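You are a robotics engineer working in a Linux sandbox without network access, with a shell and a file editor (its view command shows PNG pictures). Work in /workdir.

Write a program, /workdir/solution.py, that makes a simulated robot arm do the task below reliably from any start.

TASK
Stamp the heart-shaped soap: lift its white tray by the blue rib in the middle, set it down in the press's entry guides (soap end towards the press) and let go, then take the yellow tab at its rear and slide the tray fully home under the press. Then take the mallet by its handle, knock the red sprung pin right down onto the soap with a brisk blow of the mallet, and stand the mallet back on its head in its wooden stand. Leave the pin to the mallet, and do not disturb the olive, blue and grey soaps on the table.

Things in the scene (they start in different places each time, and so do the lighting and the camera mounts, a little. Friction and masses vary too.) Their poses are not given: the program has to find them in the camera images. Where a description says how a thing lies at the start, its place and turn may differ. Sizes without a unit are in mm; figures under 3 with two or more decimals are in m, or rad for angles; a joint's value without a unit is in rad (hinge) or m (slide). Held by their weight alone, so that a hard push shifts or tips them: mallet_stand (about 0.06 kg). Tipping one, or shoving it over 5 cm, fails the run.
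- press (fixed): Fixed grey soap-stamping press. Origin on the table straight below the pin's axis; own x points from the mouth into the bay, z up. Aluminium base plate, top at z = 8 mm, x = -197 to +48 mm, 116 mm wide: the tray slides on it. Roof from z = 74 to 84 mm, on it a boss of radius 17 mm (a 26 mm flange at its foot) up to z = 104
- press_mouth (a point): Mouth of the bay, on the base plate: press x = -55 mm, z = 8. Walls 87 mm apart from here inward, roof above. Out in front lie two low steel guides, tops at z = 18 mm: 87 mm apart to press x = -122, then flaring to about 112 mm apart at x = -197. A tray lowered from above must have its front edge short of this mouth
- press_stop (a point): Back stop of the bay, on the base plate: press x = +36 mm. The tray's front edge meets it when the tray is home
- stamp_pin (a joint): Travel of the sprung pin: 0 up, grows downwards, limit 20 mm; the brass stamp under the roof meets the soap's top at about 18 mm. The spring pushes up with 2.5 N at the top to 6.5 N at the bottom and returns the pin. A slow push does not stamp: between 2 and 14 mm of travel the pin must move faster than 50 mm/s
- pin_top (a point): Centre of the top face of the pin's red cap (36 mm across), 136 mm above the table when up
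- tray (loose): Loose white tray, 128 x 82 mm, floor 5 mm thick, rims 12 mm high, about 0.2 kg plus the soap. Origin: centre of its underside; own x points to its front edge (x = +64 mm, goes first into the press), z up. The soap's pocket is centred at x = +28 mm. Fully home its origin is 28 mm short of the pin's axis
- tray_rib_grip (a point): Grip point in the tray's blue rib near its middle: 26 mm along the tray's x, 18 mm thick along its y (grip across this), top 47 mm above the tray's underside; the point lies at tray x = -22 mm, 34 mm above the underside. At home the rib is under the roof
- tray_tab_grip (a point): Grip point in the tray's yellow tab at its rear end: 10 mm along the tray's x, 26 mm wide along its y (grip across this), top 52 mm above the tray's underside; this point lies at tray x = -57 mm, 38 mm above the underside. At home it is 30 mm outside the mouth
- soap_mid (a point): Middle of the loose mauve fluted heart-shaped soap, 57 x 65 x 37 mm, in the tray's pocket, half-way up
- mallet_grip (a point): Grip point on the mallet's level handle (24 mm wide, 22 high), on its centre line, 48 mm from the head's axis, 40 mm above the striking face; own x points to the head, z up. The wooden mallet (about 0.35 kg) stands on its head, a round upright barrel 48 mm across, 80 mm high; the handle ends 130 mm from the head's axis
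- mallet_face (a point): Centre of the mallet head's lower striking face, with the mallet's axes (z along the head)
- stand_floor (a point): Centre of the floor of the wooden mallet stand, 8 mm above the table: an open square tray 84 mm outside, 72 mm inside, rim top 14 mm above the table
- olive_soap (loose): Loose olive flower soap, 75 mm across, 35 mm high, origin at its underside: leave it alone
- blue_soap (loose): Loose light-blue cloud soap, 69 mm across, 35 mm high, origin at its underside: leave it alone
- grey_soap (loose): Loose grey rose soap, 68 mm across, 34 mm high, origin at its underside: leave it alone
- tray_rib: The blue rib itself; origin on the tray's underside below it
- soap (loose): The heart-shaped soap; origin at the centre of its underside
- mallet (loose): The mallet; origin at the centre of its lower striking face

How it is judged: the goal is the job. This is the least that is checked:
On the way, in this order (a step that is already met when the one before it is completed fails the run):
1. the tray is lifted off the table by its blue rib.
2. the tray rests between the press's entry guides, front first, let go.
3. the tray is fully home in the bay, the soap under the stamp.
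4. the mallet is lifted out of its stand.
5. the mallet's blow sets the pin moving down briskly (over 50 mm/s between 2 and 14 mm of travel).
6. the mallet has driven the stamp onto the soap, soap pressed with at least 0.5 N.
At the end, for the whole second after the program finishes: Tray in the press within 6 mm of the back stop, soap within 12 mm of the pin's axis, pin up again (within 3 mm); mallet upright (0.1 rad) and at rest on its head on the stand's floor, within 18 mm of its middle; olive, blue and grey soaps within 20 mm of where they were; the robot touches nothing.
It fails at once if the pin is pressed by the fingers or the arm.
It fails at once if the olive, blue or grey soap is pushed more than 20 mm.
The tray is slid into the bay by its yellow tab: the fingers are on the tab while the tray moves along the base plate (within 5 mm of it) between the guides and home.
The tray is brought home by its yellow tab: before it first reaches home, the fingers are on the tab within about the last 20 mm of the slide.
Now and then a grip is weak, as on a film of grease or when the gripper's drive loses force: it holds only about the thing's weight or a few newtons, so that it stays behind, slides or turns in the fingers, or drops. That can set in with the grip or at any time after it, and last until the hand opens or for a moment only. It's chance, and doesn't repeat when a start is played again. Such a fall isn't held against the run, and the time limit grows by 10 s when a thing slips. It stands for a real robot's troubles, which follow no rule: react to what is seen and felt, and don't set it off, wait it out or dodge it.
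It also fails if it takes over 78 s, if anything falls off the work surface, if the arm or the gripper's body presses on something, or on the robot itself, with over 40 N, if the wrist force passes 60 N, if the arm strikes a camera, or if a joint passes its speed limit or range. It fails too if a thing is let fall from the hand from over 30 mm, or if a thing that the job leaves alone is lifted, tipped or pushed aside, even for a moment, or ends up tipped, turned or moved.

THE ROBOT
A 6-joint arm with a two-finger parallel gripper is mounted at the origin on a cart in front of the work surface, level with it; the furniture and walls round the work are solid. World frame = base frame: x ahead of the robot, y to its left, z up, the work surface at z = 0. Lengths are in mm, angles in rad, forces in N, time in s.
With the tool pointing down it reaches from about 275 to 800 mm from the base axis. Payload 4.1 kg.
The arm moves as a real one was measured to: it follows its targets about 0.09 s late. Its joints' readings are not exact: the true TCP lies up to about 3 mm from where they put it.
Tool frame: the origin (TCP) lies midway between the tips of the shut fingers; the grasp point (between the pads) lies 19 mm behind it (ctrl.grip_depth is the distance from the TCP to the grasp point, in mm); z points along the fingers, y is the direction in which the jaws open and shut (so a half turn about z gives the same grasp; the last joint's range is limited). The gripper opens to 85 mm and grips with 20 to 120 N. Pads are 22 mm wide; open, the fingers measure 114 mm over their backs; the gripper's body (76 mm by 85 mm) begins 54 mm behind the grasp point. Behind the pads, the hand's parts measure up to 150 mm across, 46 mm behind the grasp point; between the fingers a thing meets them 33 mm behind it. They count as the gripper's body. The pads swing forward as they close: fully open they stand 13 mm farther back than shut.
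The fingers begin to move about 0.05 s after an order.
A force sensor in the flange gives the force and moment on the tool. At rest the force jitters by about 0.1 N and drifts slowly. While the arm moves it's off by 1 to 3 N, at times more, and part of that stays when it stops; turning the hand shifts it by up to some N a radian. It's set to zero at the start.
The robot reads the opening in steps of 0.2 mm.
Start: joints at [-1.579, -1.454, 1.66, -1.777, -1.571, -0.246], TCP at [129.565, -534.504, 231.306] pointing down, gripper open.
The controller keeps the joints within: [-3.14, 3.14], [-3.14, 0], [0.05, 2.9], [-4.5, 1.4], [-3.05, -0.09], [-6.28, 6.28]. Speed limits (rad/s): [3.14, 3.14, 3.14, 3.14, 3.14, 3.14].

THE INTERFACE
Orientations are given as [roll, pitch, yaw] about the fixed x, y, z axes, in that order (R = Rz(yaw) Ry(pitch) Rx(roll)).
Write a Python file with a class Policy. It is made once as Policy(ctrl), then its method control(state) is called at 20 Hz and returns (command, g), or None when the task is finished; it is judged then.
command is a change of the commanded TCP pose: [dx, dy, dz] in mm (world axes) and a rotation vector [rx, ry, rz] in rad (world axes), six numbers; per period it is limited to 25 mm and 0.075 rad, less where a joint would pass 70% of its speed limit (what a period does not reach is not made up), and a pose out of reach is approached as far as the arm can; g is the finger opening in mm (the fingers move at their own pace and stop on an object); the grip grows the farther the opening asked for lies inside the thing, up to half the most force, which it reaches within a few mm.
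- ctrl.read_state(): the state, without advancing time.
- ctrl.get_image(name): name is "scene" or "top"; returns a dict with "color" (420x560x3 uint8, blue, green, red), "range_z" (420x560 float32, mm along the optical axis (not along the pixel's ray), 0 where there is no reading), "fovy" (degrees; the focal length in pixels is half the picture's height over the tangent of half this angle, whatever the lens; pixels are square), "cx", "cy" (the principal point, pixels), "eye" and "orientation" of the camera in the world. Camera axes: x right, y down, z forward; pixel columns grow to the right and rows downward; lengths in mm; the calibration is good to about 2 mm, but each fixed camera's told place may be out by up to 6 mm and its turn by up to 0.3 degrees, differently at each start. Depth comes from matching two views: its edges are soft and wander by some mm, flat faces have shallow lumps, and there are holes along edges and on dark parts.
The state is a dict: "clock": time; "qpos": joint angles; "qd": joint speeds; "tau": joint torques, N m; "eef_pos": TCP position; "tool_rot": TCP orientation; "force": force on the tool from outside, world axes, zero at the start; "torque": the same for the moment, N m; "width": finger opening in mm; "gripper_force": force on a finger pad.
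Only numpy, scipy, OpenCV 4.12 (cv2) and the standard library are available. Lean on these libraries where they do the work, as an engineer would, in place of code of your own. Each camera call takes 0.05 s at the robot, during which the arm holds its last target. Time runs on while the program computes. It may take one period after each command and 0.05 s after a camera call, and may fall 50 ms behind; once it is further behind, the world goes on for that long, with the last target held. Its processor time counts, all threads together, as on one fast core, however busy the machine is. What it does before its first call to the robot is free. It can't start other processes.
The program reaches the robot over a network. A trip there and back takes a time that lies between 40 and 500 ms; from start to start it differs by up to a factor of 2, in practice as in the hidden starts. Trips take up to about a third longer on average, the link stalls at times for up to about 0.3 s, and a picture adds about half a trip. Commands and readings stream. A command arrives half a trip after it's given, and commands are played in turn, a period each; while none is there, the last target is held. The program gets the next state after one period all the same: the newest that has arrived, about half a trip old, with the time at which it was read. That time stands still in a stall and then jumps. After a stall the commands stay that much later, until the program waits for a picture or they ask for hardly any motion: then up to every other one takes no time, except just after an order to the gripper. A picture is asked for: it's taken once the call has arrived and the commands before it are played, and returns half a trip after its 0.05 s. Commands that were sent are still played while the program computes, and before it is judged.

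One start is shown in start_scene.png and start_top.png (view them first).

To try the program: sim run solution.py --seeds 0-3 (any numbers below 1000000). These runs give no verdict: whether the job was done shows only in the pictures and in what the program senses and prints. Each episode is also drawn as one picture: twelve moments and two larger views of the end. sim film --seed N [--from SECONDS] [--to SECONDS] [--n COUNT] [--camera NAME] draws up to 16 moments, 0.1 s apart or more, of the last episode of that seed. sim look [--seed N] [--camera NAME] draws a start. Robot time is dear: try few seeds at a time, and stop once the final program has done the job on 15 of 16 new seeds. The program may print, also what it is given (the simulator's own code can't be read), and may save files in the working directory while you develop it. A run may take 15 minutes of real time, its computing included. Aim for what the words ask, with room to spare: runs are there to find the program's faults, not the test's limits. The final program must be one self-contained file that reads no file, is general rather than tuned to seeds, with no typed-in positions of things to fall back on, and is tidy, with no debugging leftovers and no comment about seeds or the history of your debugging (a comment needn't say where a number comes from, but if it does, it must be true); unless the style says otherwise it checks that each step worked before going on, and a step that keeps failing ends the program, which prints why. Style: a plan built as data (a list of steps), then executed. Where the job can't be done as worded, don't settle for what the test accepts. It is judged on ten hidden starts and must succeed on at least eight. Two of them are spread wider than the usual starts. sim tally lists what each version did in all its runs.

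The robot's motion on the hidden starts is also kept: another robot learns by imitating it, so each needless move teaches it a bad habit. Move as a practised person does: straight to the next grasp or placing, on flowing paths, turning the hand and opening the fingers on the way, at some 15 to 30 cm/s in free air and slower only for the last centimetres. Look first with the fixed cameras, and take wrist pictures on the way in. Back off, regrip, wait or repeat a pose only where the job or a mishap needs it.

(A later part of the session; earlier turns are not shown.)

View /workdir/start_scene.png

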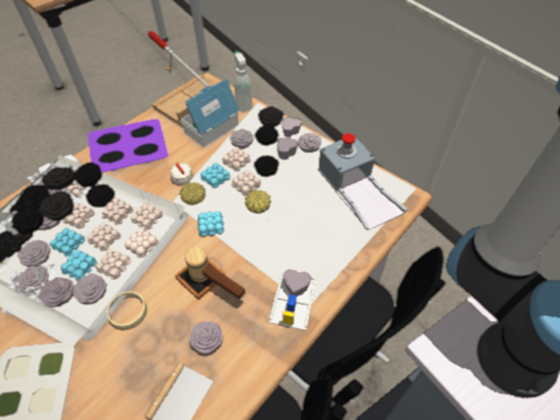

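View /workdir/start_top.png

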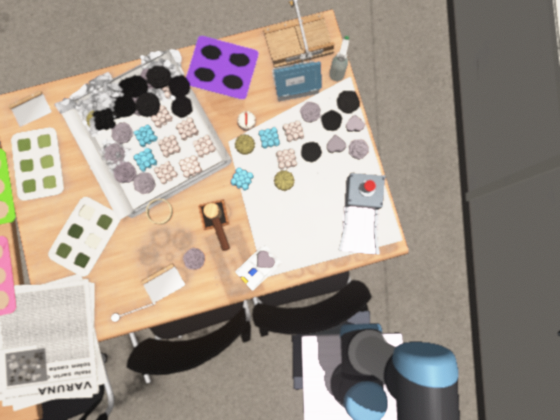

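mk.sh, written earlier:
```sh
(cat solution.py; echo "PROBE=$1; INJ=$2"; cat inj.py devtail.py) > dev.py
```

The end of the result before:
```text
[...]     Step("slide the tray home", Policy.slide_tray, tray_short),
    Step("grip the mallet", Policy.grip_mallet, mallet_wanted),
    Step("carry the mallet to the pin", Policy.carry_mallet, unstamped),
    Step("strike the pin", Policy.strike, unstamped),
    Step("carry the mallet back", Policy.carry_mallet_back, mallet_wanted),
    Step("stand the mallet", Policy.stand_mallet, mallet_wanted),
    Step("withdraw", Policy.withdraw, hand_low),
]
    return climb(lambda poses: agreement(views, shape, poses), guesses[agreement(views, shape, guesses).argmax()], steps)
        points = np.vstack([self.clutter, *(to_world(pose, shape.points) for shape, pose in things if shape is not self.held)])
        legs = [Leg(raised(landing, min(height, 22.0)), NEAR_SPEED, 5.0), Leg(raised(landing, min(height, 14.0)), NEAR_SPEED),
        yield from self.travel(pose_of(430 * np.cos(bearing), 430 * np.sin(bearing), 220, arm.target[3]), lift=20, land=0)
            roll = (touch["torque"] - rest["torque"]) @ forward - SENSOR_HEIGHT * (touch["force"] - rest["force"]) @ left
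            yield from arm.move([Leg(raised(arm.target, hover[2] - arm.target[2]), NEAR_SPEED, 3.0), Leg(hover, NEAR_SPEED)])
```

```bash
cd /workdir && cat -n solution.py | sed -n 1,480p
```

```bash
cd /workdir && cat -n solution.py | sed -n '481,$p'; cat ed.py; cat mk.sh
```

```text
     1	"""Stamp the heart-shaped soap: load the tray into the press, strike the pin, put the mallet back.
     2	
     3	A pose is [x, y, z, yaw, pitch, roll] in mm and rad. The hand's pose is that of its TCP, with pitch
     4	and roll zero when it points straight down. The job is the list PLAN at the end of the file.
     5	"""
     6	from collections import deque, namedtuple
     7	from functools import cached_property
     8	from itertools import product
     9	
    10	import cv2
    11	import numpy as np
    12	from scipy import optimize
    13	from scipy.spatial.transform import Rotation
    14	
    15	
    16	class StepFailed(Exception):
    17	    """A step did not work; it can be tried again from where the hand is."""
    18	
    19	
    20	class Hopeless(StepFailed):
    21	    """A mishap that trying again cannot put right."""
    22	
    23	
    24	class LostTrack(StepFailed):
    25	    """A thing is not where it was thought to be: let go and look again."""
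    26	
    27	
    28	# ---------------------------------------------------------------- geometry
    29	
    30	def pose_of(x=0.0, y=0.0, z=0.0, yaw=0.0, pitch=0.0, roll=0.0):
    31	    return np.array([x, y, z, yaw, pitch, roll], float)
    32	
    33	
    34	def rotation(pose):
    35	    return Rotation.from_euler("ZYX", pose[..., 3:]).as_matrix()
    36	
    37	
    38	def to_world(pose, points):
    39	    return np.asarray(points, float) @ rotation(pose).T + pose[:3]
    40	
    41	
    42	def to_local(pose, points):
    43	    return (np.asarray(points, float) - pose[:3]) @ rotation(pose)
    44	
    45	
    46	def shifted(pose, x=0.0, y=0.0, z=0.0):
    47	    """The pose moved along its own axes."""
    48	    return np.r_[to_world(pose, [x, y, z]), pose[3:]]
    49	
    50	
    51	def raised(pose, height):
    52	    return pose + pose_of(z=height)
    53	
    54	
    55	def pitched(pose, angle, pivot):
    56	    """The pose tipped nose down about one of its own points."""
    57	    tipped = pose + pose_of(pitch=angle)
    58	    return tipped + np.r_[to_world(pose, pivot) - to_world(tipped, pivot), 0, 0, 0]
    59	
    60	
    61	def wrap(angle, period=2 * np.pi):
    62	    return (angle + period / 2) % period - period / 2
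    63	
    64	
    65	class Prism:
    66	    """A convex anticlockwise outline, upright from z0 to z1."""
    67	
    68	    def __init__(self, outline, z0, z1):
    69	        self.outline, self.z0, self.z1 = np.array(outline, float), z0, z1
    70	        self.sides = np.roll(self.outline, -1, axis=0) - self.outline
    71	        outward = self.sides[:, ::-1] * [1, -1] / np.linalg.norm(self.sides, axis=1, keepdims=True)
    72	        self.normals = np.vstack([np.c_[outward, np.zeros(len(outward))], [0, 0, 1], [0, 0, -1]])
    73	        self.offsets = np.r_[np.sum(outward * self.outline, axis=1), z1, -z0]
    74	        self.corners = np.array([[*corner, z] for corner in self.outline for z in (z0, z1)])
    75	
    76	    def distance(self, points):
    77	        """How far points lie outside the prism; negative inside."""
    78	        return np.max(points @ self.normals.T - self.offsets, axis=-1)
    79	
    80	    def blocks(self, points, eye):
    81	        """Whether the prism is in the way from each point to the eye."""
    82	        rate = (eye - points) @ self.normals.T
    83	        reach = (self.offsets - 0.2 - points @ self.normals.T) / np.where(rate == 0, 1e-9, rate)
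    84	        return np.where(rate < 0, reach, 0).max(axis=1) < np.where(rate >= 0, reach, np.inf).min(axis=1)
    85	
    86	    def edges_facing(self, eye):
    87	        """Each edge's ends, and whether it runs clockwise round a side face that the eye sees."""
    88	        facing = self.normals[:-2] @ eye > self.offsets[:-2]
    89	        for k, (a, side) in enumerate(zip(self.outline, self.sides)):
    90	            yield np.r_[a, self.z1], np.r_[a + side, self.z1], facing[k]
    91	            if facing[k]:
    92	                yield np.r_[a + side, self.z0], np.r_[a, self.z0], True
    93	            if facing[k] != facing[k - 1]:
    94	                yield np.r_[a, self.z0], np.r_[a, self.z1], False
    95	
    96	    def faces(self, spacing):
    97	        """Each face as points spread over it and its normal."""
    98	        for a, side, normal in zip(self.outline, self.sides, self.normals):
    99	            length = np.linalg.norm(side)
   100	            yield [[*(a + s * side / length), z] for s in spread(0, length, spacing)
   101	                   for z in spread(self.z0, self.z1, spacing)], normal
   102	        low, high = self.outline.min(axis=0), self.outline.max(axis=0)
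   103	        grid = list(product(spread(low[0], high[0], spacing), spread(low[1], high[1], spacing)))
   104	        for z, normal in zip((self.z1, self.z0), self.normals[-2:]):
   105	            yield [[x, y, z] for x, y in grid if self.distance(np.array([x, y, z])) < 0.01], normal
   106	
   107	
   108	def spread(low, high, spacing):
   109	    count = max(1, round((high - low) / spacing))
   110	    return low + (np.arange(count) + 0.5) * (high - low) / count
   111	
   112	
   113	def box(x0, x1, half_width, z0, z1):
   114	    return Prism([[x0, -half_width], [x1, -half_width], [x1, half_width], [x0, half_width]], z0, z1)
   115	
   116	
   117	def barrel(radius, z0, z1):
   118	    angles = np.linspace(0, 2 * np.pi, 16, endpoint=False)
   119	    return Prism(radius * np.c_[np.cos(angles), np.sin(angles)], z0, z1)
   120	
   121	
   122	def rails(x0, y0, x1, y1, thickness, z0, z1):
   123	    """A wall with its inner face from (x0, y0) to (x1, y1), and its mirror image."""
   124	    outline = np.array([[x0, y0], [x1, y1], [x1, y1 + thickness], [x0, y0 + thickness]])
   125	    return Prism(outline, z0, z1), Prism((outline * [1, -1])[::-1], z0, z1)
   126	
   127	
   128	class Shape:
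   129	    """A solid made of prisms, with points and normals spread over its surface."""
   130	
   131	    def __init__(self, *prisms, spacing=7.0):
   132	        self.prisms = prisms
   133	        samples = np.array([[*point, *normal] for prism in prisms
   134	                            for points, normal in prism.faces(spacing) for point in points])
   135	        outside = self.distance(samples[:, :3] + 0.5 * samples[:, 3:]) > 0
   136	        self.points, self.normals = samples[outside, :3], samples[outside, 3:]
   137	
   138	    def distance(self, points):
   139	        return np.min([prism.distance(points) for prism in self.prisms], axis=0)
   140	
   141	    def visible_edges(self, eye):
   142	        """Points on the edges seen from an eye in the shape's frame, their directions, and which border a side."""
   143	        rows = []
   144	        for a, b, borders_side in (edge for prism in self.prisms for edge in prism.edges_facing(eye)):
   145	            length = np.linalg.norm(b - a)
   146	            direction = (b - a) / length
   147	            rows += [[*(a + along * direction), *direction, borders_side] for along in spread(0, length, 4.0)]
   148	        rows = np.array(rows)
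   149	        rows = rows[~np.any([prism.blocks(rows[:, :3], eye) for prism in self.prisms], axis=0)]
   150	        return rows[:, :3], rows[:, 3:6], rows[:, 6] > 0
   151	
   152	
   153	# ---------------------------------------------------------------- the things, each in its own frame
   154	
   155	PLATE_TOP, GUIDE_TOP, PIN_TOP, STAND_FLOOR = 8.0, 18.0, 136.0, 8.0
   156	TRAY_ENTRY_X, TRAY_HOME_X = -140.0, -28.0    # the tray's origin along the press's x
   157	STROKE = 19.4                                # the stamp meets the soap at about 18 mm
   158	
   159	# The walls end just inside the roof, so that the two make one outline.
   160	PRESS = Shape(box(-55, 47, 53.2, 74, 84), barrel(18, 129, PIN_TOP), box(-197, 48, 58, 0, PLATE_TOP),
   161	              *rails(-54.7, 43.5, 46.7, 43.5, 10, PLATE_TOP, 83.7),
   162	              *rails(-122, 43.5, -55, 43.5, 9, PLATE_TOP, GUIDE_TOP),
   163	              *rails(-197, 56, -122, 43.5, 9, PLATE_TOP, GUIDE_TOP))
   164	TAB, RIB = box(-62, -52, 13, 5, 52), box(-35, -9, 9, 5, 47)
   165	HEART = Prism([[2, 0], [30, -29], [46, -31], [55, -18], [55, 18], [46, 31], [30, 29]], 5, 42)
   166	TRAY_OUTLINE = Shape(TAB, RIB, box(-64, 64, 41, 0, 12))
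   167	TRAY = Shape(TAB, RIB, HEART, box(-64, 64, 41, 0, 6))
   168	TRAY_REAR = Shape(TAB, box(-64, -35, 41, 0, 6), spacing=5.0)    # what stays outside the bay
   169	SOAP = Shape(HEART)
   170	MALLET = Shape(barrel(24, 0, 80), box(-130, -22, 12, 29, 51), spacing=6.0)
   171	HAND = Shape(box(-14, 14, 40, 0, 35), box(-20, 20, 62, 35, 62), box(-40, 40, 75, 62, 150), spacing=30.0)
   172	
   173	# How a thing is held: the grasp point in its frame, its width there, and how far inside it the fingers are
   174	# ordered. The full force squares the tray in the pads; a lighter one lets a thing give way in a collision
   175	# before the wrist is overloaded. A mm of squeeze makes about 27 N, up to 60 N. The toe is the edge that lands
   176	# first when the thing droops, and the play is how far the toe must seem to have moved to count as a slip.
   177	Grip = namedtuple("Grip", "point width squeeze toe play", defaults=(None, None))
   178	RIB_GRIP = Grip((-22, 0, 36), 18.0, 8.0, (64, 0, 0), 7.0)
   179	TAB_GRIP = Grip((-59, 0, 38), 26.0, 0.45)
   180	HANDLE_GRIP = Grip((-50, 0, 43), 24.0, 1.6, (24, 0, 0), 13.0)
   181	EASED_SQUEEZE = 0.6
   182	
   183	
   184	# ---------------------------------------------------------------- seeing
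   185	
   186	CAMERA_BIAS = np.array([-3.0, 0.0, 0.0])    # how the cameras place things on average, measured against the arm
   187	LINEAR_LIGHT = (255 * np.linspace(0, 1, 256) ** 2.2).astype(np.float32)
   188	
   189	
   190	class Camera:
   191	    """A fixed camera whose told pose is corrected so that the table comes out level at z = 0."""
   192	
   193	    def __init__(self, image):
   194	        self.focal = image["color"].shape[0] / 2 / np.tan(np.radians(image["fovy"]) / 2)
   195	        self.centre = np.array([image["cx"], image["cy"]])
   196	        v, u = np.indices(image["range_z"].shape)
   197	        self.rays = np.dstack([(np.dstack([u, v]) - self.centre) / self.focal, np.ones(u.shape)]).astype(np.float32)
   198	        told, eye = Rotation.from_euler("xyz", image["orientation"]), np.array(image["eye"], float)
   199	        points = told.apply((self.rays[::3, ::3] * image["range_z"][::3, ::3, None]).reshape(-1, 3)) + eye
   200	        points = points[(np.abs(points[:, 2]) < 16) & (np.hypot(points[:, 0], points[:, 1]) < 1100)]
   201	        design = np.c_[points[:, :2], np.ones(len(points))]
   202	        counts, heights = np.histogram(points[:, 2], 32)
   203	        plane = np.array([0, 0, heights[counts.argmax()] + 0.5])
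   204	        for band in (6, 5, 4, 4, 4):
   205	            near = np.abs(points[:, 2] - design @ plane) < band
   206	            plane = np.linalg.lstsq(design[near], points[near, 2], rcond=None)[0]
   207	        self.rot = (Rotation.from_rotvec([-plane[1], plane[0], 0]) * told).as_matrix()
   208	        self.eye = eye - [0, 0, plane @ [eye[0], eye[1], 1]] - CAMERA_BIAS
   209	
   210	    def project(self, points):
   211	        """Pixels and ranges of world points."""
   212	        local = (points - self.eye) @ self.rot
   213	        return local[..., :2] / local[..., 2:] * self.focal + self.centre, local[..., 2]
   214	
   215	
   216	def sample(array, pixels):
   217	    pixels = pixels.astype(np.float32).reshape(-1, pixels.shape[-2], 2)
   218	    return cv2.remap(array, pixels, None, cv2.INTER_LINEAR, borderMode=cv2.BORDER_REPLICATE)
   219	
   220	
   221	class View:
   222	    """One picture from a camera."""
   223	
   224	    def __init__(self, camera, image):
   225	        self.camera, self.image = camera, image
   226	        self.depth = np.where(image["range_z"] > 0, image["range_z"], np.nan).astype(np.float32)
   227	        self.blue, self.green, self.red = cv2.split(image["color"].astype(np.float32))
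   228	
   229	    @property
   230	    def points(self):
   231	        return cv2.transform(self.camera.rays * self.depth[..., None], np.c_[self.camera.rot, self.camera.eye])
   232	
   233	    @cached_property
   234	    def gradient(self):
   235	        light = cv2.LUT(self.image["color"], LINEAR_LIGHT)
   236	        return cv2.Scharr(light, -1, 1, 0, scale=1 / 32), cv2.Scharr(light, -1, 0, 1, scale=1 / 32)
   237	
   238	    @cached_property
   239	    def yellowness(self):
   240	        return (2 * self.green - self.red - self.blue) / (self.green + 5)
   241	
   242	    def beyond(self, points):
   243	        """How far behind each point the picture's surface lies; negative where the point is hidden."""
   244	        pixels, ranges = self.camera.project(points)
   245	        return sample(self.depth, pixels).reshape(ranges.shape) - ranges
   246	
   247	    def blobs(self, mask, z0, z1, least):
   248	        """The points of the largest patches of a mask within the arm's reach and a band of heights."""
   249	        points = self.points
   250	        x, y, z = cv2.split(points)
   251	        radius = cv2.magnitude(x, y)
   252	        mask = mask & (z > z0) & (z < z1) & (radius > 220) & (radius < 860)
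   253	        _, labels, stats, _ = cv2.connectedComponentsWithStats(mask.astype(np.uint8))
   254	        areas = stats[1:, cv2.CC_STAT_AREA]
   255	        return [points[labels == k + 1] for k in np.argsort(-areas)[:8] if areas[k] >= least]
   256	
   257	
   258	def climb(score, start, steps):
   259	    """The nearby argument at which a score, which takes a batch of arguments, is highest."""
   260	    simplex = np.vstack([np.zeros(len(steps)), np.eye(len(steps))])
   261	    found = optimize.minimize(lambda x: -score((start + x @ steps)[None])[0], simplex[0], method="Nelder-Mead",
   262	                              options=dict(initial_simplex=simplex, xatol=0.08, fatol=2e-3))
   263	    return start + found.x @ steps, -found.fun
   264	
   265	
   266	def fit_edges(view, shape, pose, shift, turn):
   267	    """Slide and turn a level shape until its edges lie on the picture's colour edges."""
   268	    points, directions, borders_side = shape.visible_edges(to_local(pose, view.camera.eye))
   269	    points, directions = to_world(pose, points), directions @ rotation(pose).T
   270	    clear = ~(view.beyond(points) < -20)
   271	    if clear.sum() < 10:
   272	        return pose
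   273	    points, directions, borders_side = points[clear], directions[clear], borders_side[clear]
   274	    pixels = view.camera.project(points)[0]
   275	    tangents = view.camera.project(points + directions)[0] - pixels
   276	    tangents = (tangents / np.linalg.norm(tangents, axis=1, keepdims=True)).astype(np.float32)
   277	    swing = np.cross([0, 0, 1], points - pose[:3])
   278	    lever = np.linalg.norm(swing, axis=1).mean()
   279	    flows = np.stack([view.camera.project(points + move)[0] - pixels for move in ([1, 0, 0], [0, 1, 0], swing / lever)])
   280	
   281	    def contrast(offsets):
   282	        at = pixels + np.tensordot(offsets, flows, 1)
   283	        across = sample(view.gradient[0], at) * tangents[:, 1:] - sample(view.gradient[1], at) * tangents[:, :1]
   284	        across = np.where(borders_side[:, None], np.maximum(across, 0), across)    # sides are darker than tops
   285	        return np.mean((np.einsum("ijk,ijk->ij", across, across) + 9) ** 0.25, axis=1)
   286	
   287	    grid = np.array(list(product(*(np.linspace(-r, r, 2 * int(r / 2) + 1) for r in (shift, shift, turn * lever)))))
   288	    (x, y, arc), _ = climb(contrast, grid[contrast(grid).argmax()], np.eye(3))
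   289	    return pose + pose_of(x, y, yaw=arc / lever)
   290	
   291	
   292	def agreement(views, shape, poses):
   293	    """For each pose, the share of the shape's facing surface that the depth confirms, less what it sees through."""
   294	    turns = rotation(poses).transpose(0, 2, 1)
   295	    points, normals = shape.points @ turns + poses[:, None, :3], shape.normals @ turns
   296	    total = 0.0
   297	    for view in views:
   298	        sight = view.camera.eye - poses[:, :3]
   299	        facing = np.maximum(0, np.einsum("ijk,ik->ij", normals, sight))
   300	        gap = np.nan_to_num(view.beyond(points), nan=-50.0)
   301	        merit = 1 / (1 + (gap / 4) ** 2) - 0.7 * np.clip((gap - 6) / 12, 0, 1)
   302	        total = total + np.sum(facing * merit, axis=1) / facing.sum(axis=1)
   303	    return total / len(views) + np.minimum(0, points[..., 2].min(axis=1) + 3) / 20    # nothing sinks into the table
   304	
   305	
   306	def fit_depth(views, shape, guesses, free):
   307	    """The pose that agrees best with the depth, starting from guesses; `free` lists the entries that may change."""
   308	    guesses = np.array(guesses)
   309	    steps = np.diag([3, 3, 3, 0.04, 0.04, 0.06])[list(free)]
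   310	    return climb(lambda poses: agreement(views, shape, poses), guesses[agreement(views, shape, guesses).argmax()], steps)
   311	
   312	
   313	def find_in_hand(view, shape, expected, pivot):
   314	    """The pose of a thing that may have turned or slid between the pads, and how well the picture bears it out."""
   315	    slips = [pitched(shifted(raised(expected, -sink), x=slide), tilt, pivot)
   316	             for tilt, slide, sink in product(np.arange(-0.48, 1.0, 0.08), (-7, 0, 7), (0, 6, 12))]
   317	    return fit_depth([view], shape, slips, (0, 1, 2, 4))
   318	
   319	
   320	def centre_on_tab(view, tray):
   321	    """The tray's pose slid so that the tab's silhouette lies on the yellow patch; None if that is not seen whole."""
   322	    def grown(array, size):
   323	        return cv2.dilate(array, np.ones((size, size)))
   324	
   325	    for _ in range(3):
   326	        corners = to_world(tray, TAB.corners)
   327	        hull = cv2.convexHull(view.camera.project(corners)[0].astype(np.float32))
   328	        window = cv2.fillConvexPoly(np.zeros(view.depth.shape, np.uint8), np.round(hull).astype(np.int32), 1)
   329	        window = grown(window, 9) & (view.green > 25)
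   330	        level = np.percentile(view.yellowness[window > 0], 93) if window.any() else 0
   331	        if level < 0.25:
   332	            return None
   333	        core = window & (view.yellowness > 0.6 * level)
   334	        # Green in excess of the surroundings' tint tells how much of a pixel is tab, in light and in shadow alike.
   335	        tint = np.median((view.green / (view.blue + 1))[grown(core, 9) > grown(core, 5)])
   336	        excess = view.green - np.float32(tint) * view.blue
   337	        cover = np.clip((excess / (grown(excess * core, 3) + 1) - 0.3) / 0.4, 0, 1) * grown(core, 5)
   338	        seen, model = cv2.moments(cover), cv2.moments(hull)
   339	        if seen["m00"] < 5:
   340	            return None
   341	        miss = [seen[k] / seen["m00"] - model[k] / model["m00"] for k in ("m10", "m01")]
   342	        pixels = view.camera.project(corners.mean(axis=0) + np.array([[0, 0, 0], [1, 0, 0], [0, 1, 0]]))[0]
   343	        tray = tray + pose_of(*np.linalg.solve((pixels[1:] - pixels[0]).T, miss))
   344	    return tray if 0.5 < seen["m00"] / model["m00"] < 1.3 else None
   345	
   346	
   347	def find_press(view):
   348	    """The red cap with a roof round it gives the place, the base plate the heading."""
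   349	    points = view.points[::2, ::2].reshape(-1, 3)
   350	    for cap in view.blobs(view.red > 1.6 * np.maximum(view.blue, view.green) + 10, 115, 150, 20):
   351	        axis = pose_of(*np.median(cap[:, :2], axis=0))
   352	        radius = np.linalg.norm(points[:, :2] - axis[:2], axis=1)
   353	        if np.mean(np.abs(points[(radius > 30) & (radius < 45), 2] - 84) < 8) < 0.4:
   354	            continue
   355	        low = points[(radius > 80) & (radius < 210) & (points[:, 2] < 25)]
   356	
   357	        def plate_votes(pose):
   358	            x, y, z = to_local(pose, low).T
   359	            return np.sum(np.where(np.abs(z - 10) < 6, 1, -1)[(x > -197) & (x < -80) & (np.abs(y) < 58)])
   360	
   361	        pose = max((axis + pose_of(yaw=yaw) for yaw in np.arange(-np.pi, np.pi, 0.04)), key=plate_votes)
   362	        for shift, turn in ((8, 0.12), (2, 0.03)):
   363	            pose = fit_edges(view, PRESS, pose, shift, turn)
   364	        return pose
   365	    return None
   366	
   367	
   368	def find_tabs(view):
   369	    return view.blobs((view.yellowness > 0.2) & (view.green > 1.6 * view.blue) & (view.red > view.green), 20, 110, 5)
   370	
   371	
   372	def find_tray(view):
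   373	    """A rough pose from a blue patch with a yellow one beside it."""
   374	    ribs = view.blobs((view.blue > 1.35 * view.green + 5) & (view.green > 1.1 * view.red), 15, 110, 8)
   375	    for rib, tab in product(ribs, find_tabs(view)):
   376	        middle = np.median(rib[:, :2], axis=0)
   377	        dx, dy = middle - np.median(tab[:, :2], axis=0)
   378	        if 22 < np.hypot(dx, dy) < 48:
   379	            return shifted(pose_of(*middle, np.percentile(rib[:, 2], 85) - RIB.z1, np.arctan2(dy, dx)), x=22)
   380	    return None
   381	
   382	
   383	def find_tray_in_guides(view, press):
   384	    """The pose of a tray that lies between the guides or in the bay, from its tab alone."""
   385	    for tab in find_tabs(view):
   386	        x, y, _ = to_local(press, np.median(tab, axis=0))
   387	        if -235 < x < -70 and abs(y) < 15:
   388	            tray = centre_on_tab(view, shifted(press, x=x + 57, z=PLATE_TOP))
   389	            if tray is not None and agreement([view], TRAY_REAR, tray[None])[0] > 0.25:
   390	                return tray
   391	    return None
   392	
   393	
   394	def mallet_guesses(view):
   395	    """Rough poses, standing and lying, for each raised wooden patch of about the mallet's length."""
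   396	    guesses = []
   397	    for warmth in (1.25, 1.65):    # how red wood looks depends on the light
   398	        wooden = (view.red > warmth * view.blue) & (view.red > view.green) & (view.green > 0.9 * view.blue)
   399	        for points in view.blobs(cv2.dilate(wooden.astype(np.uint8), np.ones((3, 3))) > 0, 17, 190, 100):
   400	            axis = np.linalg.eigh(np.cov(points[:, :2].T))[1][:, 1]
   401	            for along in (points[:, :2] @ axis, points[:, :2] @ -axis):
   402	                head = points[along > np.percentile(along, 99) - 48]
   403	                top = np.percentile(head[:, 2], 90)
   404	                if not (90 < np.ptp(along) < 210 and top > 40):
   405	                    continue
   406	                centre = np.median(head[head[:, 2] > top - 12, :2], axis=0)
   407	                dx, dy = centre - np.median(points[along < np.percentile(along, 1) + 40, :2], axis=0)
   408	                for yaw in np.arctan2(dy, dx) + np.array([-0.16, 0, 0.16]):
   409	                    guesses += [pose_of(*centre, top - 80, yaw),
   410	                                shifted(pose_of(*centre, top - 24, yaw, -0.09, np.pi / 2), z=-40)]
   411	    return guesses
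   412	
   413	
   414	def find_stand(view, near):
   415	    """The middle of the stand's dark floor close to where it was; None unless the whole square shows."""
   416	    x, y = np.meshgrid(*[np.arange(-90.0, 91, 2)] * 2)
   417	    grid = np.dstack([near[0] + x, near[1] + y, np.full(x.shape, STAND_FLOOR + 3)])
   418	    blue, _, red = cv2.split(sample(view.image["color"], view.camera.project(grid)[0]).astype(float))
   419	    dark = cv2.morphologyEx(((red < 75) & (red < 1.5 * blue + 5)).astype(np.uint8), cv2.MORPH_OPEN, np.ones((3, 3)))
   420	    if dark.sum() < 100:
   421	        return None
   422	    centre, sides, _ = cv2.minAreaRect(grid[dark > 0, :2].astype(np.float32))
   423	    return pose_of(*centre, STAND_FLOOR) if 58 < min(sides) and max(sides) < 84 else None
   424	
   425	
   426	def tilt_of(pose):
   427	    return np.hypot(*wrap(pose[4:]))
   428	
   429	
   430	def mean_pose(poses):
   431	    first = poses[0]
   432	    return first + np.mean([np.r_[pose[:3] - first[:3], wrap(pose[3:] - first[3:])] for pose in poses], axis=0)
   433	
   434	
   435	# ---------------------------------------------------------------- moving
   436	
   437	PERIOD = 0.05
   438	FREE_SPEED, NEAR_SPEED, TOUCH_SPEED = 280.0, 110.0, 25.0
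   439	ACCELERATION = 900.0
   440	POSE_SCALE = np.array([1, 1, 1, 205, 205, 205])    # a radian counts as this many mm of path
   441	OPEN = 46.0                                        # finger opening on the way to a grip
   442	SENSOR_HEIGHT = 0.264                              # m from the tray's underside up to the force sensor
   443	INNER_RADIUS = 370.0                               # passing moves keep this far from the base axis
   444	
   445	Leg = namedtuple("Leg", "pose speed blend", defaults=(0.0,))
   446	
   447	
   448	def timed_path(start, legs):
   449	    """Poses a period apart along the legs, with rounded corners, from rest to rest."""
   450	    corners, kept = [start * POSE_SCALE], []
   451	    for leg in legs:
   452	        if np.linalg.norm(leg.pose * POSE_SCALE - corners[-1]) > 0.01:
   453	            corners.append(leg.pose * POSE_SCALE)
   454	            kept.append(leg)
   455	    if not kept:
   456	        return []
   457	    lengths = np.linalg.norm(np.diff(corners, axis=0), axis=1)
   458	    ways = np.diff(corners, axis=0) / lengths[:, None]
   459	    room = 0.49 * lengths
   460	    room[[0, -1]] = 0.9 * lengths[[0, -1]]
   461	    trims = [0, *(min(leg.blend, *room[k:k + 2]) for k, leg in enumerate(kept[:-1])), 0]
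   462	    points, limits = [corners[0]], [0.0]
   463	    for k, leg in enumerate(kept):
   464	        arrive = corners[k + 1] - trims[k + 1] * ways[k]
   465	        count = 2 + 2 * int(np.linalg.norm(arrive - points[-1]))
   466	        points.extend(np.linspace(points[-1], arrive, count + 1)[1:])
   467	        limits.extend([leg.speed] * count)
   468	        if trims[k + 1] > 0:
   469	            t = np.linspace(0, 1, 2 * int(trims[k + 1]) + 3)[1:, None]
   470	            onward = corners[k + 1] + trims[k + 1] * ways[k + 1]
   471	            points.extend((1 - t) ** 2 * arrive + 2 * t * (1 - t) * corners[k + 1] + t ** 2 * onward)
   472	            limits.extend(leg.speed + t[:, 0] * (kept[k + 1].speed - leg.speed))
   473	    points, limits = np.array(points), np.array(limits)
   474	    steps = np.linalg.norm(np.diff(points, axis=0), axis=1)
   475	    bends = np.linalg.norm(np.diff(np.diff(points, axis=0) / steps[:, None], axis=0), axis=1) / steps[1:]
   476	    limits[1:-1] = np.minimum(limits[1:-1], np.sqrt(1.5 * ACCELERATION / (bends + 1e-9)))
   477	    limits[-1] = 0
   478	    gain = 2 * ACCELERATION * np.r_[0, np.cumsum(steps)]
   479	    speeding = np.minimum.accumulate(limits ** 2 - gain) + gain
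   480	    braking = np.minimum.accumulate((limits ** 2 + gain)[::-1])[::-1] - gain
```

```text
   481	    speeds = np.sqrt(np.maximum(0, np.minimum(speeding, braking)))
   482	    times = np.r_[0, np.cumsum(2 * steps / (speeds[1:] + speeds[:-1]))]
   483	    ticks = np.linspace(0, times[-1], int(np.ceil(times[-1] / PERIOD)) + 1)[1:]
   484	    return np.column_stack([np.interp(ticks, times, column) for column in points.T]) / POSE_SCALE
   485	
   486	
   487	def route(start, goal, body, obstacles, lift, land, clearance):
   488	    """Legs that rise from the start, arch as low as they can over the obstacles and come down on the goal.
   489	
   490	    `body` lists what moves as (shape, its pose in the hand's frame).
   491	    """
   492	    shares = np.linspace(0, 1, 25)
   493	    line = start + np.outer(shares, goal - start)
   494	    radius = np.linalg.norm(line[:, :2], axis=1)
   495	    nearest = radius.argmin()
   496	    swerves = radius[nearest] < min(INNER_RADIUS, radius[0], radius[-1]) - 20
   497	    if swerves:
   498	        bulge = np.interp(shares, [0, shares[nearest], 1], [0, INNER_RADIUS + 30 - radius[nearest], 0])
   499	        line[:, :2] += np.outer(bulge, line[nearest, :2] / radius[nearest])
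   500	    parts = np.array([[corners.min(axis=0), corners.max(axis=0)] for shape, held in body
   501	                      for corners in (to_world(held, prism.corners) for prism in shape.prisms)])
   502	    heights = np.zeros(len(line))
   503	    for k, pose in enumerate(line):
   504	        near = obstacles[np.abs(obstacles[:, :2] - pose[:2]).max(axis=1) < 130]
   505	        near = to_local(pose_of(*pose[:2], yaw=pose[3]), near)[:, None]
   506	        under = np.all((near[..., :2] > parts[:, 0, :2] - 10) & (near[..., :2] < parts[:, 1, :2] + 10), axis=2)
   507	        heights[k] = np.max((near[..., 2] - parts[:, 0, 2])[under], initial=-parts[:, 0, 2].min()) + clearance
   508	    heights[[0, -1]] = np.maximum(heights[[0, -1]], [start[2] + lift, goal[2] + land])
   509	    profile = np.r_[np.c_[100 * shares, heights], [[0, -1e3], [100, -1e3]]].astype(np.float32)
   510	    tops = sorted(k for k in cv2.convexHull(profile, returnPoints=False).ravel() if k < len(line))
   511	    line[:, 2] = np.interp(shares, shares[tops], heights[tops])
   512	    stops = sorted({*tops, nearest} if swerves else tops)
   513	    return [Leg(line[k], FREE_SPEED, 1.6 * clearance if k in (0, len(line) - 1) else 200.0) for k in stops]
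   514	
   515	
   516	class Arm:
   517	    """Keeps the commanded pose; each motion is a generator of one command a period."""
   518	
   519	    def __init__(self, state):
   520	        self.state = state
   521	        self.target = pose_of(*state["eef_pos"], state["tool_rot"][2])
   522	        self.opening = state["width"]
   523	        self.lags = deque([0.3], maxlen=40)
   524	
   525	    @property
   526	    def lag(self):
   527	        """Seconds from a command to the reading that shows it."""
   528	        return float(np.median(self.lags))
   529	
   530	    def aim(self, pose, then_turn=0.0):
   531	        """Of the two hand poses half a turn apart that give this grasp, the nearer that the last joint allows."""
   532	        def cost(turn):
   533	            bearing = np.arctan2(pose[1], pose[0]) - np.arctan2(self.target[1], self.target[0])
   534	            joint = self.state["qpos"][5] + bearing - turn
   535	            return abs(turn) + 10 * (max(abs(joint), abs(joint - then_turn)) > 5.2)
   536	
   537	        nearest = wrap(pose[3] - self.target[3], np.pi)
   538	        yaw = pose[3] - min((nearest, nearest - np.pi, nearest + np.pi), key=cost)
   539	        if np.cos(yaw - self.target[3]) < 0:
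   540	            self.target[4] *= -1
   541	        self.target[3] = yaw
   542	
   543	    def send(self, pose):
   544	        turn = Rotation.from_matrix(rotation(pose) @ rotation(self.target).T).as_rotvec()
   545	        command = np.r_[pose[:3] - self.target[:3], turn]
   546	        self.target = np.array(pose)
   547	        yield command, self.opening
   548	
   549	    def wait(self, seconds, until=lambda: False):
   550	        """Stand still until a condition is met; tells whether it was."""
   551	        for _ in range(round(seconds / PERIOD)):
   552	            if until():
   553	                return True
   554	            yield from self.send(self.target)
   555	        return until()
   556	
   557	    def move(self, legs, stop=lambda: False):
   558	        """Follow the legs, or brake as soon as `stop` is true; tells whether it stopped."""
   559	        step = np.zeros(6)
   560	        for pose in timed_path(self.target, legs):
   561	            if stop():
   562	                if np.linalg.norm(step * POSE_SCALE) > NEAR_SPEED * PERIOD:
   563	                    yield from self.send(self.target + step / 2)
   564	                return True
   565	            step = pose - self.target
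   566	            speed = np.linalg.norm(step[:3]) / PERIOD
   567	            if speed > 200:
   568	                self.lags.append(np.linalg.norm(pose[:3] - self.state["eef_pos"]) / speed)
   569	            yield from self.send(pose)
   570	        return False
   571	
   572	    def empty(self):
   573	        """Whether the fingers have come to the opening asked for without meeting anything."""
   574	        return self.state["gripper_force"] < 0.2 and self.state["width"] < self.opening + 0.25
   575	
   576	    def feel(self, legs, direction, reach, leash, lost):
   577	        """Follow the legs, then creep on in a direction until a force pushes back; gives the state then, or None.
   578	
   579	        The creep never gets more than the leash ahead of the readings, which bounds the force however late they come.
   580	        """
   581	        rest, touches = self.state["force"], []
   582	
   583	        def done():
   584	            change = rest - self.state["force"]
   585	            if change @ direction > 7.5 or np.linalg.norm(change) > 25:
   586	                touches.append(self.state)
   587	            return bool(touches) or lost()
   588	
   589	        yield from self.move(legs, done)
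   590	        step = min(leash / self.lag, TOUCH_SPEED) * PERIOD
   591	        for _ in range(round(6 / PERIOD)):
   592	            ahead = (self.target[:3] - self.state["eef_pos"]) @ direction
   593	            if done() or (reach <= 0 and ahead < 0.5):
   594	                break
   595	            advance = np.clip(leash - ahead, 0, min(step, reach))
   596	            reach -= advance
   597	            yield from self.send(self.target + pose_of(*advance * direction))
   598	        return touches[0] if touches else None
   599	
   600	
   601	# ---------------------------------------------------------------- the job
   602	
   603	DOWN = np.array([0.0, 0.0, -1.0])
   604	TRAY_HOVER = GUIDE_TOP + 26               # heights of a thing's underside when it is looked at in the hand
   605	STAND_HOVER = STAND_FLOOR + 35
   606	BLOW = (5, 12, 18, 22)                    # mm a period; the pin's whole travel falls within the last one
   607	MAX_FAILURES = 4
   608	
   609	
   610	class Policy:
   611	    def __init__(self, ctrl):
   612	        self.ctrl = ctrl
   613	        self.arm = self.commands = None
   614	        self.cameras = {}
   615	        self.clutter = None                       # points on the things that stay where they are
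   616	        self.press = self.tray = self.mallet = self.stand = None
   617	        self.held = self.grip = None              # the shape in the hand, and how it is gripped
   618	        self.in_hand = None                       # its pose in the hand's frame
   619	        self.gripped_yaw = 0.0
   620	        self.slipped = False                      # the held thing has moved in the fingers
   621	        self.unsure = False                       # its place in them is known only roughly
   622	        self.stamped = False
   623	        self.stroke = STROKE
   624	
   625	    def control(self, state):
   626	        if self.arm is None:
   627	            self.arm = Arm(state)
   628	            self.commands = self.execute(PLAN)
   629	        self.arm.state = state
   630	        return next(self.commands, None)
   631	
   632	    def execute(self, plan):
   633	        names = [step.name for step in plan]
   634	        failures = dict.fromkeys(names, 0)
   635	        index = 0
   636	        while index < len(plan):
   637	            step = plan[index]
   638	            try:
   639	                if step.needed(self):
   640	                    yield from step.action(self)
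   641	                index += 1
   642	            except StepFailed as failure:
   643	                failures[step.name] += 1
   644	                print(f"Step '{step.name}' failed: {failure}.")
   645	                if isinstance(failure, Hopeless) or failures[step.name] >= MAX_FAILURES:
   646	                    print("Giving up: this cannot be put right.")
   647	                    return
   648	                index = 0 if isinstance(failure, LostTrack) else names.index(step.retry_from or step.name)
   649	        print("The soap is stamped and the mallet is back in its stand.")
   650	
   651	    # ---- what is known
   652	
   653	    def tray_in_guides(self):
   654	        x, y, z = to_local(self.press, self.tray[:3])
   655	        return (self.held is not TRAY and -175 < x < 0 and abs(y) < 7 and abs(z - PLATE_TOP) < 4
   656	                and abs(wrap(self.tray[3] - self.press[3])) < 0.12)
   657	
   658	    def tray_home(self):
   659	        return self.tray_in_guides() and to_local(self.press, self.tray[:3])[0] > TRAY_HOME_X - 1
   660	
   661	    def mallet_in_stand(self):
   662	        return (self.held is not MALLET and np.linalg.norm(self.mallet[:2] - self.stand[:2]) < 13
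   663	                and abs(self.mallet[2] - STAND_FLOOR) < 4 and np.abs(self.mallet[4:]).max() < 0.07)
   664	
   665	    def obstacles(self):
   666	        things = ((PRESS, self.press), (TRAY, self.tray), (MALLET, self.mallet))
   667	        points = np.vstack([self.clutter, *(to_world(pose, shape.points) for shape, pose in things if shape is not self.held)])
   668	        return points[points[:, 2] > 12]
   669	
   670	    def hand_at(self, thing, grip):
   671	        """The upright hand's pose for a grip on a thing."""
   672	        return raised(pose_of(*to_world(thing, grip.point), thing[3]), -self.ctrl.grip_depth)
   673	
   674	    def hand_for(self, pose):
   675	        """The hand's pose that brings the held thing to a pose, by the shortest turn."""
   676	        hand = pose - pose_of(pitch=self.in_hand[4])
   677	        hand[3] = self.arm.target[3] + wrap(pose[3] - self.arm.target[3])
   678	        return shifted(hand, *-self.in_hand[:3])
   679	
   680	    def held_pose(self):
   681	        return shifted(self.arm.target, *self.in_hand[:3]) + pose_of(pitch=self.in_hand[4])
   682	
   683	    def dropped(self):
   684	        return self.held is not None and self.arm.empty()
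   685	
   686	    def check_held(self):
   687	        if self.dropped():
   688	            raise LostTrack("it slipped out of the fingers")
   689	
   690	    # ---- looking
   691	
   692	    def view(self, name):
   693	        image = self.ctrl.get_image(name)
   694	        self.arm.state = self.ctrl.read_state()
   695	        if name not in self.cameras:
   696	            self.cameras[name] = Camera(image)
   697	        return View(self.cameras[name], image)
   698	
   699	    def survey(self):
   700	        """Find the press, the tray and the mallet, and move both cameras to the mean of what they tell."""
   701	        views = scene, top = self.view("scene"), self.view("top")
   702	        press = find_press(scene)
   703	        trays = [pose for pose in map(find_tray, views) if pose is not None]
   704	        mallets = [pose_of(*pose[:2], STAND_FLOOR, pose[3]) for view in views for pose in mallet_guesses(view)
   705	                   if not pose[5] and abs(pose[2] - STAND_FLOOR) < 15]
   706	        for name, found in (("press", press is not None), ("tray", trays), ("mallet", mallets)):
   707	            if not found:
   708	                raise StepFailed(f"the {name} is not to be seen")
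   709	        tray, tray_merit = fit_depth(views, TRAY, [pose_of(*pose[:2], 0, pose[3]) for pose in trays], (0, 1, 3))
   710	        mallet, mallet_merit = fit_depth(views, MALLET, mallets, (0, 1, 3))
   711	        if min(tray_merit, mallet_merit) < 0.15:
   712	            raise StepFailed("the depth does not bear out the tray or the mallet")
   713	        trays = [fit_edges(view, TRAY_OUTLINE, tray, 6, 0.08) for view in views]
   714	        mallets = [fit_depth([view], MALLET, [mallet], (0, 1, 3))[0] for view in views]
   715	        half_gap = (trays[1] - trays[0] + mallets[1] - mallets[0])[:3] / 4
   716	        scene.camera.eye += half_gap
   717	        top.camera.eye -= half_gap
   718	        self.press, self.tray, self.mallet = press + pose_of(*half_gap), mean_pose(trays), mean_pose(mallets)
   719	        self.mallet[3] = mean_pose([self.mallet] + [fit_edges(view, MALLET, self.mallet, 2, 0.06) for view in views])[3]
   720	        self.stand = self.mallet.copy()
   721	        points = cv2.medianBlur(np.nan_to_num(top.points), 3)[::2, ::2].reshape(-1, 3)
   722	        radius = np.hypot(points[:, 0], points[:, 1])
   723	        points = points[(points[:, 2] > 12) & (points[:, 2] < 200) & (radius > 230) & (radius < 900)]
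   724	        for shape, pose in ((PRESS, self.press), (TRAY, self.tray), (MALLET, self.mallet)):
   725	            points = points[shape.distance(to_local(pose, points)) > 12]
   726	        self.clutter = points
   727	
   728	    def correct_cameras(self, error):
   729	        """Take an error, found against the arm, out of the cameras' places and of all that they have placed."""
   730	        for place in (self.press, self.mallet, self.stand, *(camera.eye for camera in self.cameras.values())):
   731	            place[:3] -= error
   732	
   733	    def locate_tray(self, views, least_merit):
   734	        """Find the tray after a mishap; tells whether it was seen well enough."""
   735	        inside = find_tray_in_guides(views[0], self.press)
   736	        if inside is not None:
   737	            x = min(to_local(self.press, inside[:3])[0], TRAY_HOME_X - 2)    # only the felt back stop counts as home
   738	            inside = shifted(self.press, x=x, z=PLATE_TOP)
   739	            if x > TRAY_ENTRY_X + 25:
   740	                self.tray = inside
   741	                return True
   742	        guesses = [pitched(rough + pose_of(roll=roll), pitch, RIB_GRIP.point)
   743	                   for rough in map(find_tray, views) if rough is not None
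   744	                   for pitch, roll in product(np.arange(-0.4, 0.41, 0.1), repeat=2)]
   745	        if not guesses:
   746	            return False
   747	        seen = fit_depth(views, TRAY, guesses, range(6))[0]
   748	        merits = [agreement([view], TRAY, seen[None])[0] for view in views]
< truncated lines 269-294 >
...      if stand is not None and np.linalg.norm(stand[:2] - self.stand[:2]) > 7:
   775	            self.stand[:2] = stand[:2]
   776	        if tilt_of(seen) > 0.5:
   777	            raise Hopeless("the mallet lies on its side")
   778	        for floor in (0.0, STAND_FLOOR):
   779	            if tilt_of(seen) < 0.11 and abs(seen[2] - floor) < 4:
   780	                seen = fit_depth(views, MALLET, [pose_of(*seen[:2], floor, seen[3])], (0, 1, 3))[0]
   781	        self.mallet = seen
   782	        return True
   783	
   784	    def look_in_hand(self):
   785	        """Picture the held thing; if it has slid or turned in the fingers, take its new place there as true."""
   786	        yield from self.arm.wait(0.15)
   787	        view = self.view("scene")
   788	        self.check_held()
   789	        expected = self.held_pose()
   790	        pivot = to_local(expected, shifted(self.arm.target, z=self.ctrl.grip_depth)[:3])
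   791	        seen, merit = find_in_hand(view, self.held, expected, pivot)
   792	        droop = (to_world(expected, self.grip.toe) - to_world(seen, self.grip.toe))[2]
   793	        slide = to_world(seen, pivot) - to_world(expected, pivot)
   794	        if merit < 0.09 or np.linalg.norm(slide) > 30:
   795	            if self.arm.state["gripper_force"] < 1:
   796	                raise LostTrack("it is no longer in the hand")
   797	        elif max(abs(droop), 1.7 * abs(slide[2])) > self.grip.play:
   798	            self.in_hand = pose_of(*to_local(self.arm.target, seen[:3]) * [1, 0, 1], pitch=seen[4] - self.arm.target[4])
   799	            self.slipped = self.unsure = True
   800	        return view
   801	
   802	    # ---- motions shared by the steps
   803	
   804	    def travel(self, goal, lift, land, clearance=30.0):
   805	        """Arch over to a hand pose, watching for a bump and for the loss of what is held."""
   806	        arm = self.arm
   807	        body = [(HAND, pose_of())] + ([(self.held, self.in_hand)] if self.held else [])
   808	        legs = route(arm.target, goal, body, self.obstacles(), lift, land, clearance)
   809	        legs += [Leg(raised(goal, min(15.0, (legs[-1].pose[2] - goal[2]) / 4)), FREE_SPEED), Leg(goal, NEAR_SPEED)]
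   810	        rest = arm.state["force"]
   811	        stopped = yield from arm.move(legs, lambda: self.dropped() or np.linalg.norm(arm.state["force"] - rest) > 22)
   812	        self.check_held()
   813	        if stopped:
   814	            yield from arm.move([Leg(raised(arm.target, 25), NEAR_SPEED)])
   815	            raise StepFailed("it bumped into something")
   816	
   817	    def squeeze(self, grip):
   818	        arm = self.arm
   819	        arm.opening = grip.width - grip.squeeze
   820	        if not (yield from arm.wait(arm.lag + 1.0, lambda: arm.state["gripper_force"] > min(40, 14 * grip.squeeze))):
   821	            raise LostTrack("the fingers do not grip it firmly")
   822	        if arm.state["width"] > grip.width + 4:
   823	            yield from arm.wait(0.4)
   824	        if arm.state["width"] > grip.width + 4:
   825	            raise LostTrack("the fingers closed on something too wide")
   826	
   827	    def take(self, shape, thing, grip, then_turn=0.0):
   828	        """Reach for a thing and grip it."""
   829	        arm = self.arm
   830	        hand = self.hand_at(thing, grip)
   831	        arm.aim(hand, then_turn)
   832	        arm.opening = OPEN
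   833	        yield from self.travel(hand, lift=0, land=50)
   834	        yield from self.squeeze(grip)
   835	        self.held, self.grip, self.slipped, self.unsure = shape, grip, False, tilt_of(thing) > 0
   836	        self.gripped_yaw = thing[3]
   837	        self.in_hand = pose_of(*to_local(hand, thing[:3]) * [1, 0, 1], pitch=thing[4])
   838	
   839	    def release(self):
   840	        arm = self.arm
   841	        self.held = None
   842	        arm.opening = max(arm.opening, OPEN)
   843	        if not (yield from arm.wait(arm.lag + 1.0, lambda: arm.state["width"] > 33)):
   844	            raise StepFailed("the fingers do not open")
   845	
   846	    def lower(self, place):
   847	        """Lower the held thing to a level place; one that droops lands on its toe and is rolled down about it.
   848	
   849	        Gives the state at the touch and the thing's height above the place then.
   850	        """
   851	        arm = self.arm
   852	        tilt, toe = self.held_pose()[4], self.grip.toe
   853	        final = self.hand_for(place)
   854	        landing = self.hand_for(pitched(place, max(tilt, 0.0), toe))
   855	        height = arm.target[2] - landing[2]
   856	        legs = [Leg(raised(landing, min(height, 22.0)), NEAR_SPEED, 5.0), Leg(raised(landing, min(height, 14.0)), NEAR_SPEED),
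   857	                Leg(raised(landing, 5), 2 * TOUCH_SPEED)]
   858	        if tilt > 0.05:
   859	            legs += [Leg(self.hand_for(raised(pitched(place, angle, toe), 5)), 2 * TOUCH_SPEED, 5.0)
   860	                     for angle in np.linspace(tilt, 0, 5)]
   861	        legs.append(Leg(raised(final, 5 if self.unsure else 0.6), TOUCH_SPEED))
   862	        touch = yield from arm.feel(legs, DOWN, 14 if self.unsure else 6, 1.2, self.dropped)
   863	        self.check_held()
   864	        if touch is None:
   865	            raise LostTrack("it was not felt to touch down")
   866	        return touch, touch["eef_pos"][2] - final[2]
   867	
   868	    # ---- the steps
   869	
   870	    def look(self):
   871	        if self.press is None:
   872	            self.survey()
   873	            return
   874	        arm = self.arm
   875	        yield from self.release()
   876	        yield from arm.move([Leg(pose_of(*arm.target[:2], max(arm.target[2] + 30, 150), arm.target[3]), FREE_SPEED)])
   877	        name, locate = ("mallet", self.locate_mallet) if self.tray_home() else ("tray", self.locate_tray)
   878	        if locate([self.view("scene"), self.view("top")], 0.4):
   879	            return
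   880	        bearing = max(np.arctan2(arm.target[1], arm.target[0]) - 0.7, -1.0)
   881	        yield from self.travel(pose_of(430 * np.cos(bearing), 430 * np.sin(bearing), 220, arm.target[3]), lift=20, land=0)
   882	        if not locate([self.view("scene"), self.view("top")], 0.25):
   883	            raise StepFailed(f"the {name} is not to be seen")
   884	
   885	    def grip_rib(self):
   886	        yield from self.take(TRAY, self.tray, RIB_GRIP, wrap(self.press[3] - self.tray[3]))
   887	
   888	    def carry_tray(self):
   889	        hover = shifted(self.press, x=TRAY_ENTRY_X, z=TRAY_HOVER)
   890	        yield from self.travel(self.hand_for(hover), lift=35, land=10)
   891	
   892	    def line_up_tray(self):
   893	        """Measure the held tray against the press in one picture, which cancels the camera's own error."""
   894	        view = yield from self.look_in_hand()
   895	        self.tray = self.held_pose()
   896	        seen = centre_on_tab(view, self.tray)
   897	        if seen is None or abs(to_local(self.tray, seen[:3])[1]) > 8:
   898	            return
   899	        # The fingers centre the tray, so what shows across it is the cameras' error. What shows along it is
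   900	        # that error here less what it was at the grip, where the tray lay turned by another angle.
   901	        along, across, _ = to_local(self.tray, seen[:3])
   902	        turn = self.gripped_yaw - self.tray[3]
   903	        gain = 0.0 if self.unsure else 1 - np.cos(turn)
   904	        ahead = (along + across * np.sin(turn)) * gain / (gain ** 2 + 0.3)
   905	        self.in_hand[0] += along - ahead
   906	        self.correct_cameras(rotation(self.tray) @ [ahead, across, 0])
   907	
   908	    def set_tray_down(self):
   909	        arm = self.arm
   910	        place = shifted(self.press, x=TRAY_ENTRY_X, z=PLATE_TOP)
   911	        rest = arm.state
   912	        arm.opening = RIB_GRIP.width - EASED_SQUEEZE
   913	        touch, height = yield from self.lower(place)
   914	        if height > 6:
   915	            forward, left, _ = rotation(place).T
   916	            roll = (touch["torque"] - rest["torque"]) @ forward - SENSOR_HEIGHT * (touch["force"] - rest["force"]) @ left
   917	            if abs(roll) > 0.15:
   918	                self.correct_cameras(2.2 * np.sign(roll) * left)
   919	            hover = self.hand_for(shifted(self.press, x=TRAY_ENTRY_X, z=TRAY_HOVER))
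   920	            yield from arm.move([Leg(raised(arm.target, hover[2] - arm.target[2]), NEAR_SPEED, 3.0), Leg(hover, NEAR_SPEED)])
   921	            yield from self.look_in_hand()
   922	            raise StepFailed("it came down on a guide")
   923	        self.tray = place
   924	        yield from self.release()
   925	
   926	    def grip_tab(self):
   927	        arm = self.arm
   928	        hand = self.hand_at(self.tray, TAB_GRIP)
   929	        arm.aim(hand)
   930	        if np.linalg.norm((hand - arm.target) * POSE_SCALE) < 45:
   931	            yield from arm.move([Leg(hand, FREE_SPEED)])
   932	        else:
   933	            yield from self.travel(hand, lift=0, land=50)
   934	        yield from self.squeeze(TAB_GRIP)
   935	
   936	    def slide_tray(self):
   937	        arm = self.arm
   938	        home = shifted(self.press, x=TRAY_HOME_X, z=PLATE_TOP)
   939	        hand = self.hand_at(home, TAB_GRIP)
   940	        hand[3] = arm.target[3] + wrap(hand[3] - arm.target[3])
   941	        forward = rotation(home)[:, 0]
   942	        way = (hand - arm.target)[:3] @ forward
   943	        legs = [Leg(shifted(hand, x=-min(way, 6.0)), min(150.0, 35 / arm.lag)), Leg(shifted(hand, x=-1), TOUCH_SPEED)]
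   944	        touch = yield from arm.feel(legs, forward, 7, 1.8, arm.empty)
   945	        if touch is None:
   946	            raise LostTrack("the back stop was not felt")
   947	        if (touch["eef_pos"] - hand[:3]) @ forward < -4:
   948	            raise LostTrack("the tray stuck short of home")
   949	        self.tray = home
   950	        yield from self.release()
   951	
   952	    def grip_mallet(self):
   953	        yield from self.take(MALLET, self.mallet, HANDLE_GRIP)
   954	        self.stroke = STROKE
   955	
   956	    def over_pin(self):
   957	        return self.hand_for(pose_of(*self.press[:2], PIN_TOP - self.stroke + sum(BLOW), self.arm.target[3]))
   958	
   959	    def carry_mallet(self):
   960	        yield from self.travel(self.over_pin(), lift=85, land=0, clearance=35)
   961	
   962	    def strike(self):
   963	        arm = self.arm
   964	        yield from self.look_in_hand()
   965	        if self.slipped:
   966	            return
   967	        top = self.over_pin()
   968	        yield from arm.move([Leg(top, NEAR_SPEED)])
   969	        rest, states = arm.state["force"][2], []
   970	
   971	        def record():
   972	            states.append(arm.state)
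   973	            return False
   974	
   975	        for drop in BLOW:
   976	            yield from arm.send(raised(arm.target, -drop))
   977	        bottom = arm.target[2]
   978	        yield from arm.wait(0.2, record)
   979	        yield from arm.move([Leg(top, FREE_SPEED)], record)
   980	        yield from arm.wait(arm.lag + 0.8, lambda: record() or (
   981	            min(s["eef_pos"][2] for s in states) < top[2] - 15 < arm.state["eef_pos"][2]))
   982	        self.check_held()
   983	        forces = [s["force"][2] - rest for s in states if s["eef_pos"][2] < bottom + 3]
   984	        if max(forces, default=0.0) < 9.5:
   985	            self.stroke += 1.2 if len(forces) > 1 else 0.0
   986	            raise StepFailed("the stamp was not felt to meet the soap")
   987	        self.stamped = True
   988	
   989	    def carry_mallet_back(self):
   990	        droop = max(self.held_pose()[4], 0.0)
   991	        hover = pitched(pose_of(*self.stand[:2], STAND_HOVER, self.arm.target[3]), droop, self.grip.toe)
   992	        yield from self.travel(self.hand_for(hover), lift=0, land=15)
   993	
   994	    def stand_mallet(self):
   995	        yield from self.look_in_hand()
   996	        place = pose_of(*self.stand[:2], STAND_FLOOR, self.arm.target[3])
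   997	        _, height = yield from self.lower(place)
   998	        if height > 15:
   999	            yield from self.arm.move([Leg(raised(self.arm.target, 20), NEAR_SPEED)])
  1000	            raise StepFailed("it touched well above the stand's floor")
  1001	        self.unsure |= abs(height) > 3
  1002	        self.mallet = place
  1003	        yield from self.release()
  1004	
  1005	    def withdraw(self):
  1006	        arm = self.arm
  1007	        yield from arm.move([Leg(pose_of(*arm.target[:2], arm.target[2] + 85, arm.target[3]), FREE_SPEED)])
  1008	        if not self.stamped:
  1009	            raise LostTrack("the mallet had slipped in the fingers and must be gripped afresh")
  1010	        seen, merit = fit_depth([self.view("scene")], MALLET, [self.mallet], (0, 1, 2))
  1011	        if self.unsure or merit < 0.1 or np.linalg.norm((seen - self.mallet)[:3]) > 10:
  1012	            raise LostTrack("the mallet may not be standing properly")
  1013	
  1014	
  1015	Step = namedtuple("Step", "name action needed retry_from", defaults=(lambda job: True, None))
  1016	
  1017	
  1018	def tray_outside(job):
  1019	    return not job.tray_in_guides()
  1020	
  1021	
  1022	def tray_short(job):
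  1023	    return not job.tray_home()
  1024	
  1025	
  1026	def unstamped(job):
  1027	    return not job.stamped
  1028	
  1029	
  1030	def mallet_wanted(job):
  1031	    return not (job.stamped and job.mallet_in_stand())
  1032	
  1033	
  1034	def hand_low(job):
  1035	    return job.arm.target[2] < 100
  1036	
  1037	
  1038	PLAN = [
  1039	    Step("look", Policy.look),
  1040	    Step("grip the rib", Policy.grip_rib, tray_outside),
  1041	    Step("carry the tray to the guides", Policy.carry_tray, tray_outside),
  1042	    Step("line the tray up", Policy.line_up_tray, tray_outside),
  1043	    Step("set the tray down", Policy.set_tray_down, tray_outside),
  1044	    Step("grip the tab", Policy.grip_tab, tray_short),
  1045	    Step("slide the tray home", Policy.slide_tray, tray_short),
  1046	    Step("grip the mallet", Policy.grip_mallet, mallet_wanted),
  1047	    Step("carry the mallet to the pin", Policy.carry_mallet, unstamped),
  1048	    Step("strike the pin", Policy.strike, unstamped),
  1049	    Step("carry the mallet back", Policy.carry_mallet_back, mallet_wanted),
  1050	    Step("stand the mallet", Policy.stand_mallet, mallet_wanted),
  1051	    Step("withdraw", Policy.withdraw, hand_low),
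  1052	]
s=open('solution.py').read()
def between(a,b,new):
    global s
    i=s.index(a); j=s.index(b,i); s=s[:i]+new+s[j:]
def rep(a,b):
    global s
    assert s.count(a)==1,(a,s.count(a)); s=s.replace(a,b)
def save(): open('solution.py','w').write(s)
(cat solution.py; echo "PROBE=$1; INJ=$2"; cat inj.py devtail.py) > dev.py
```

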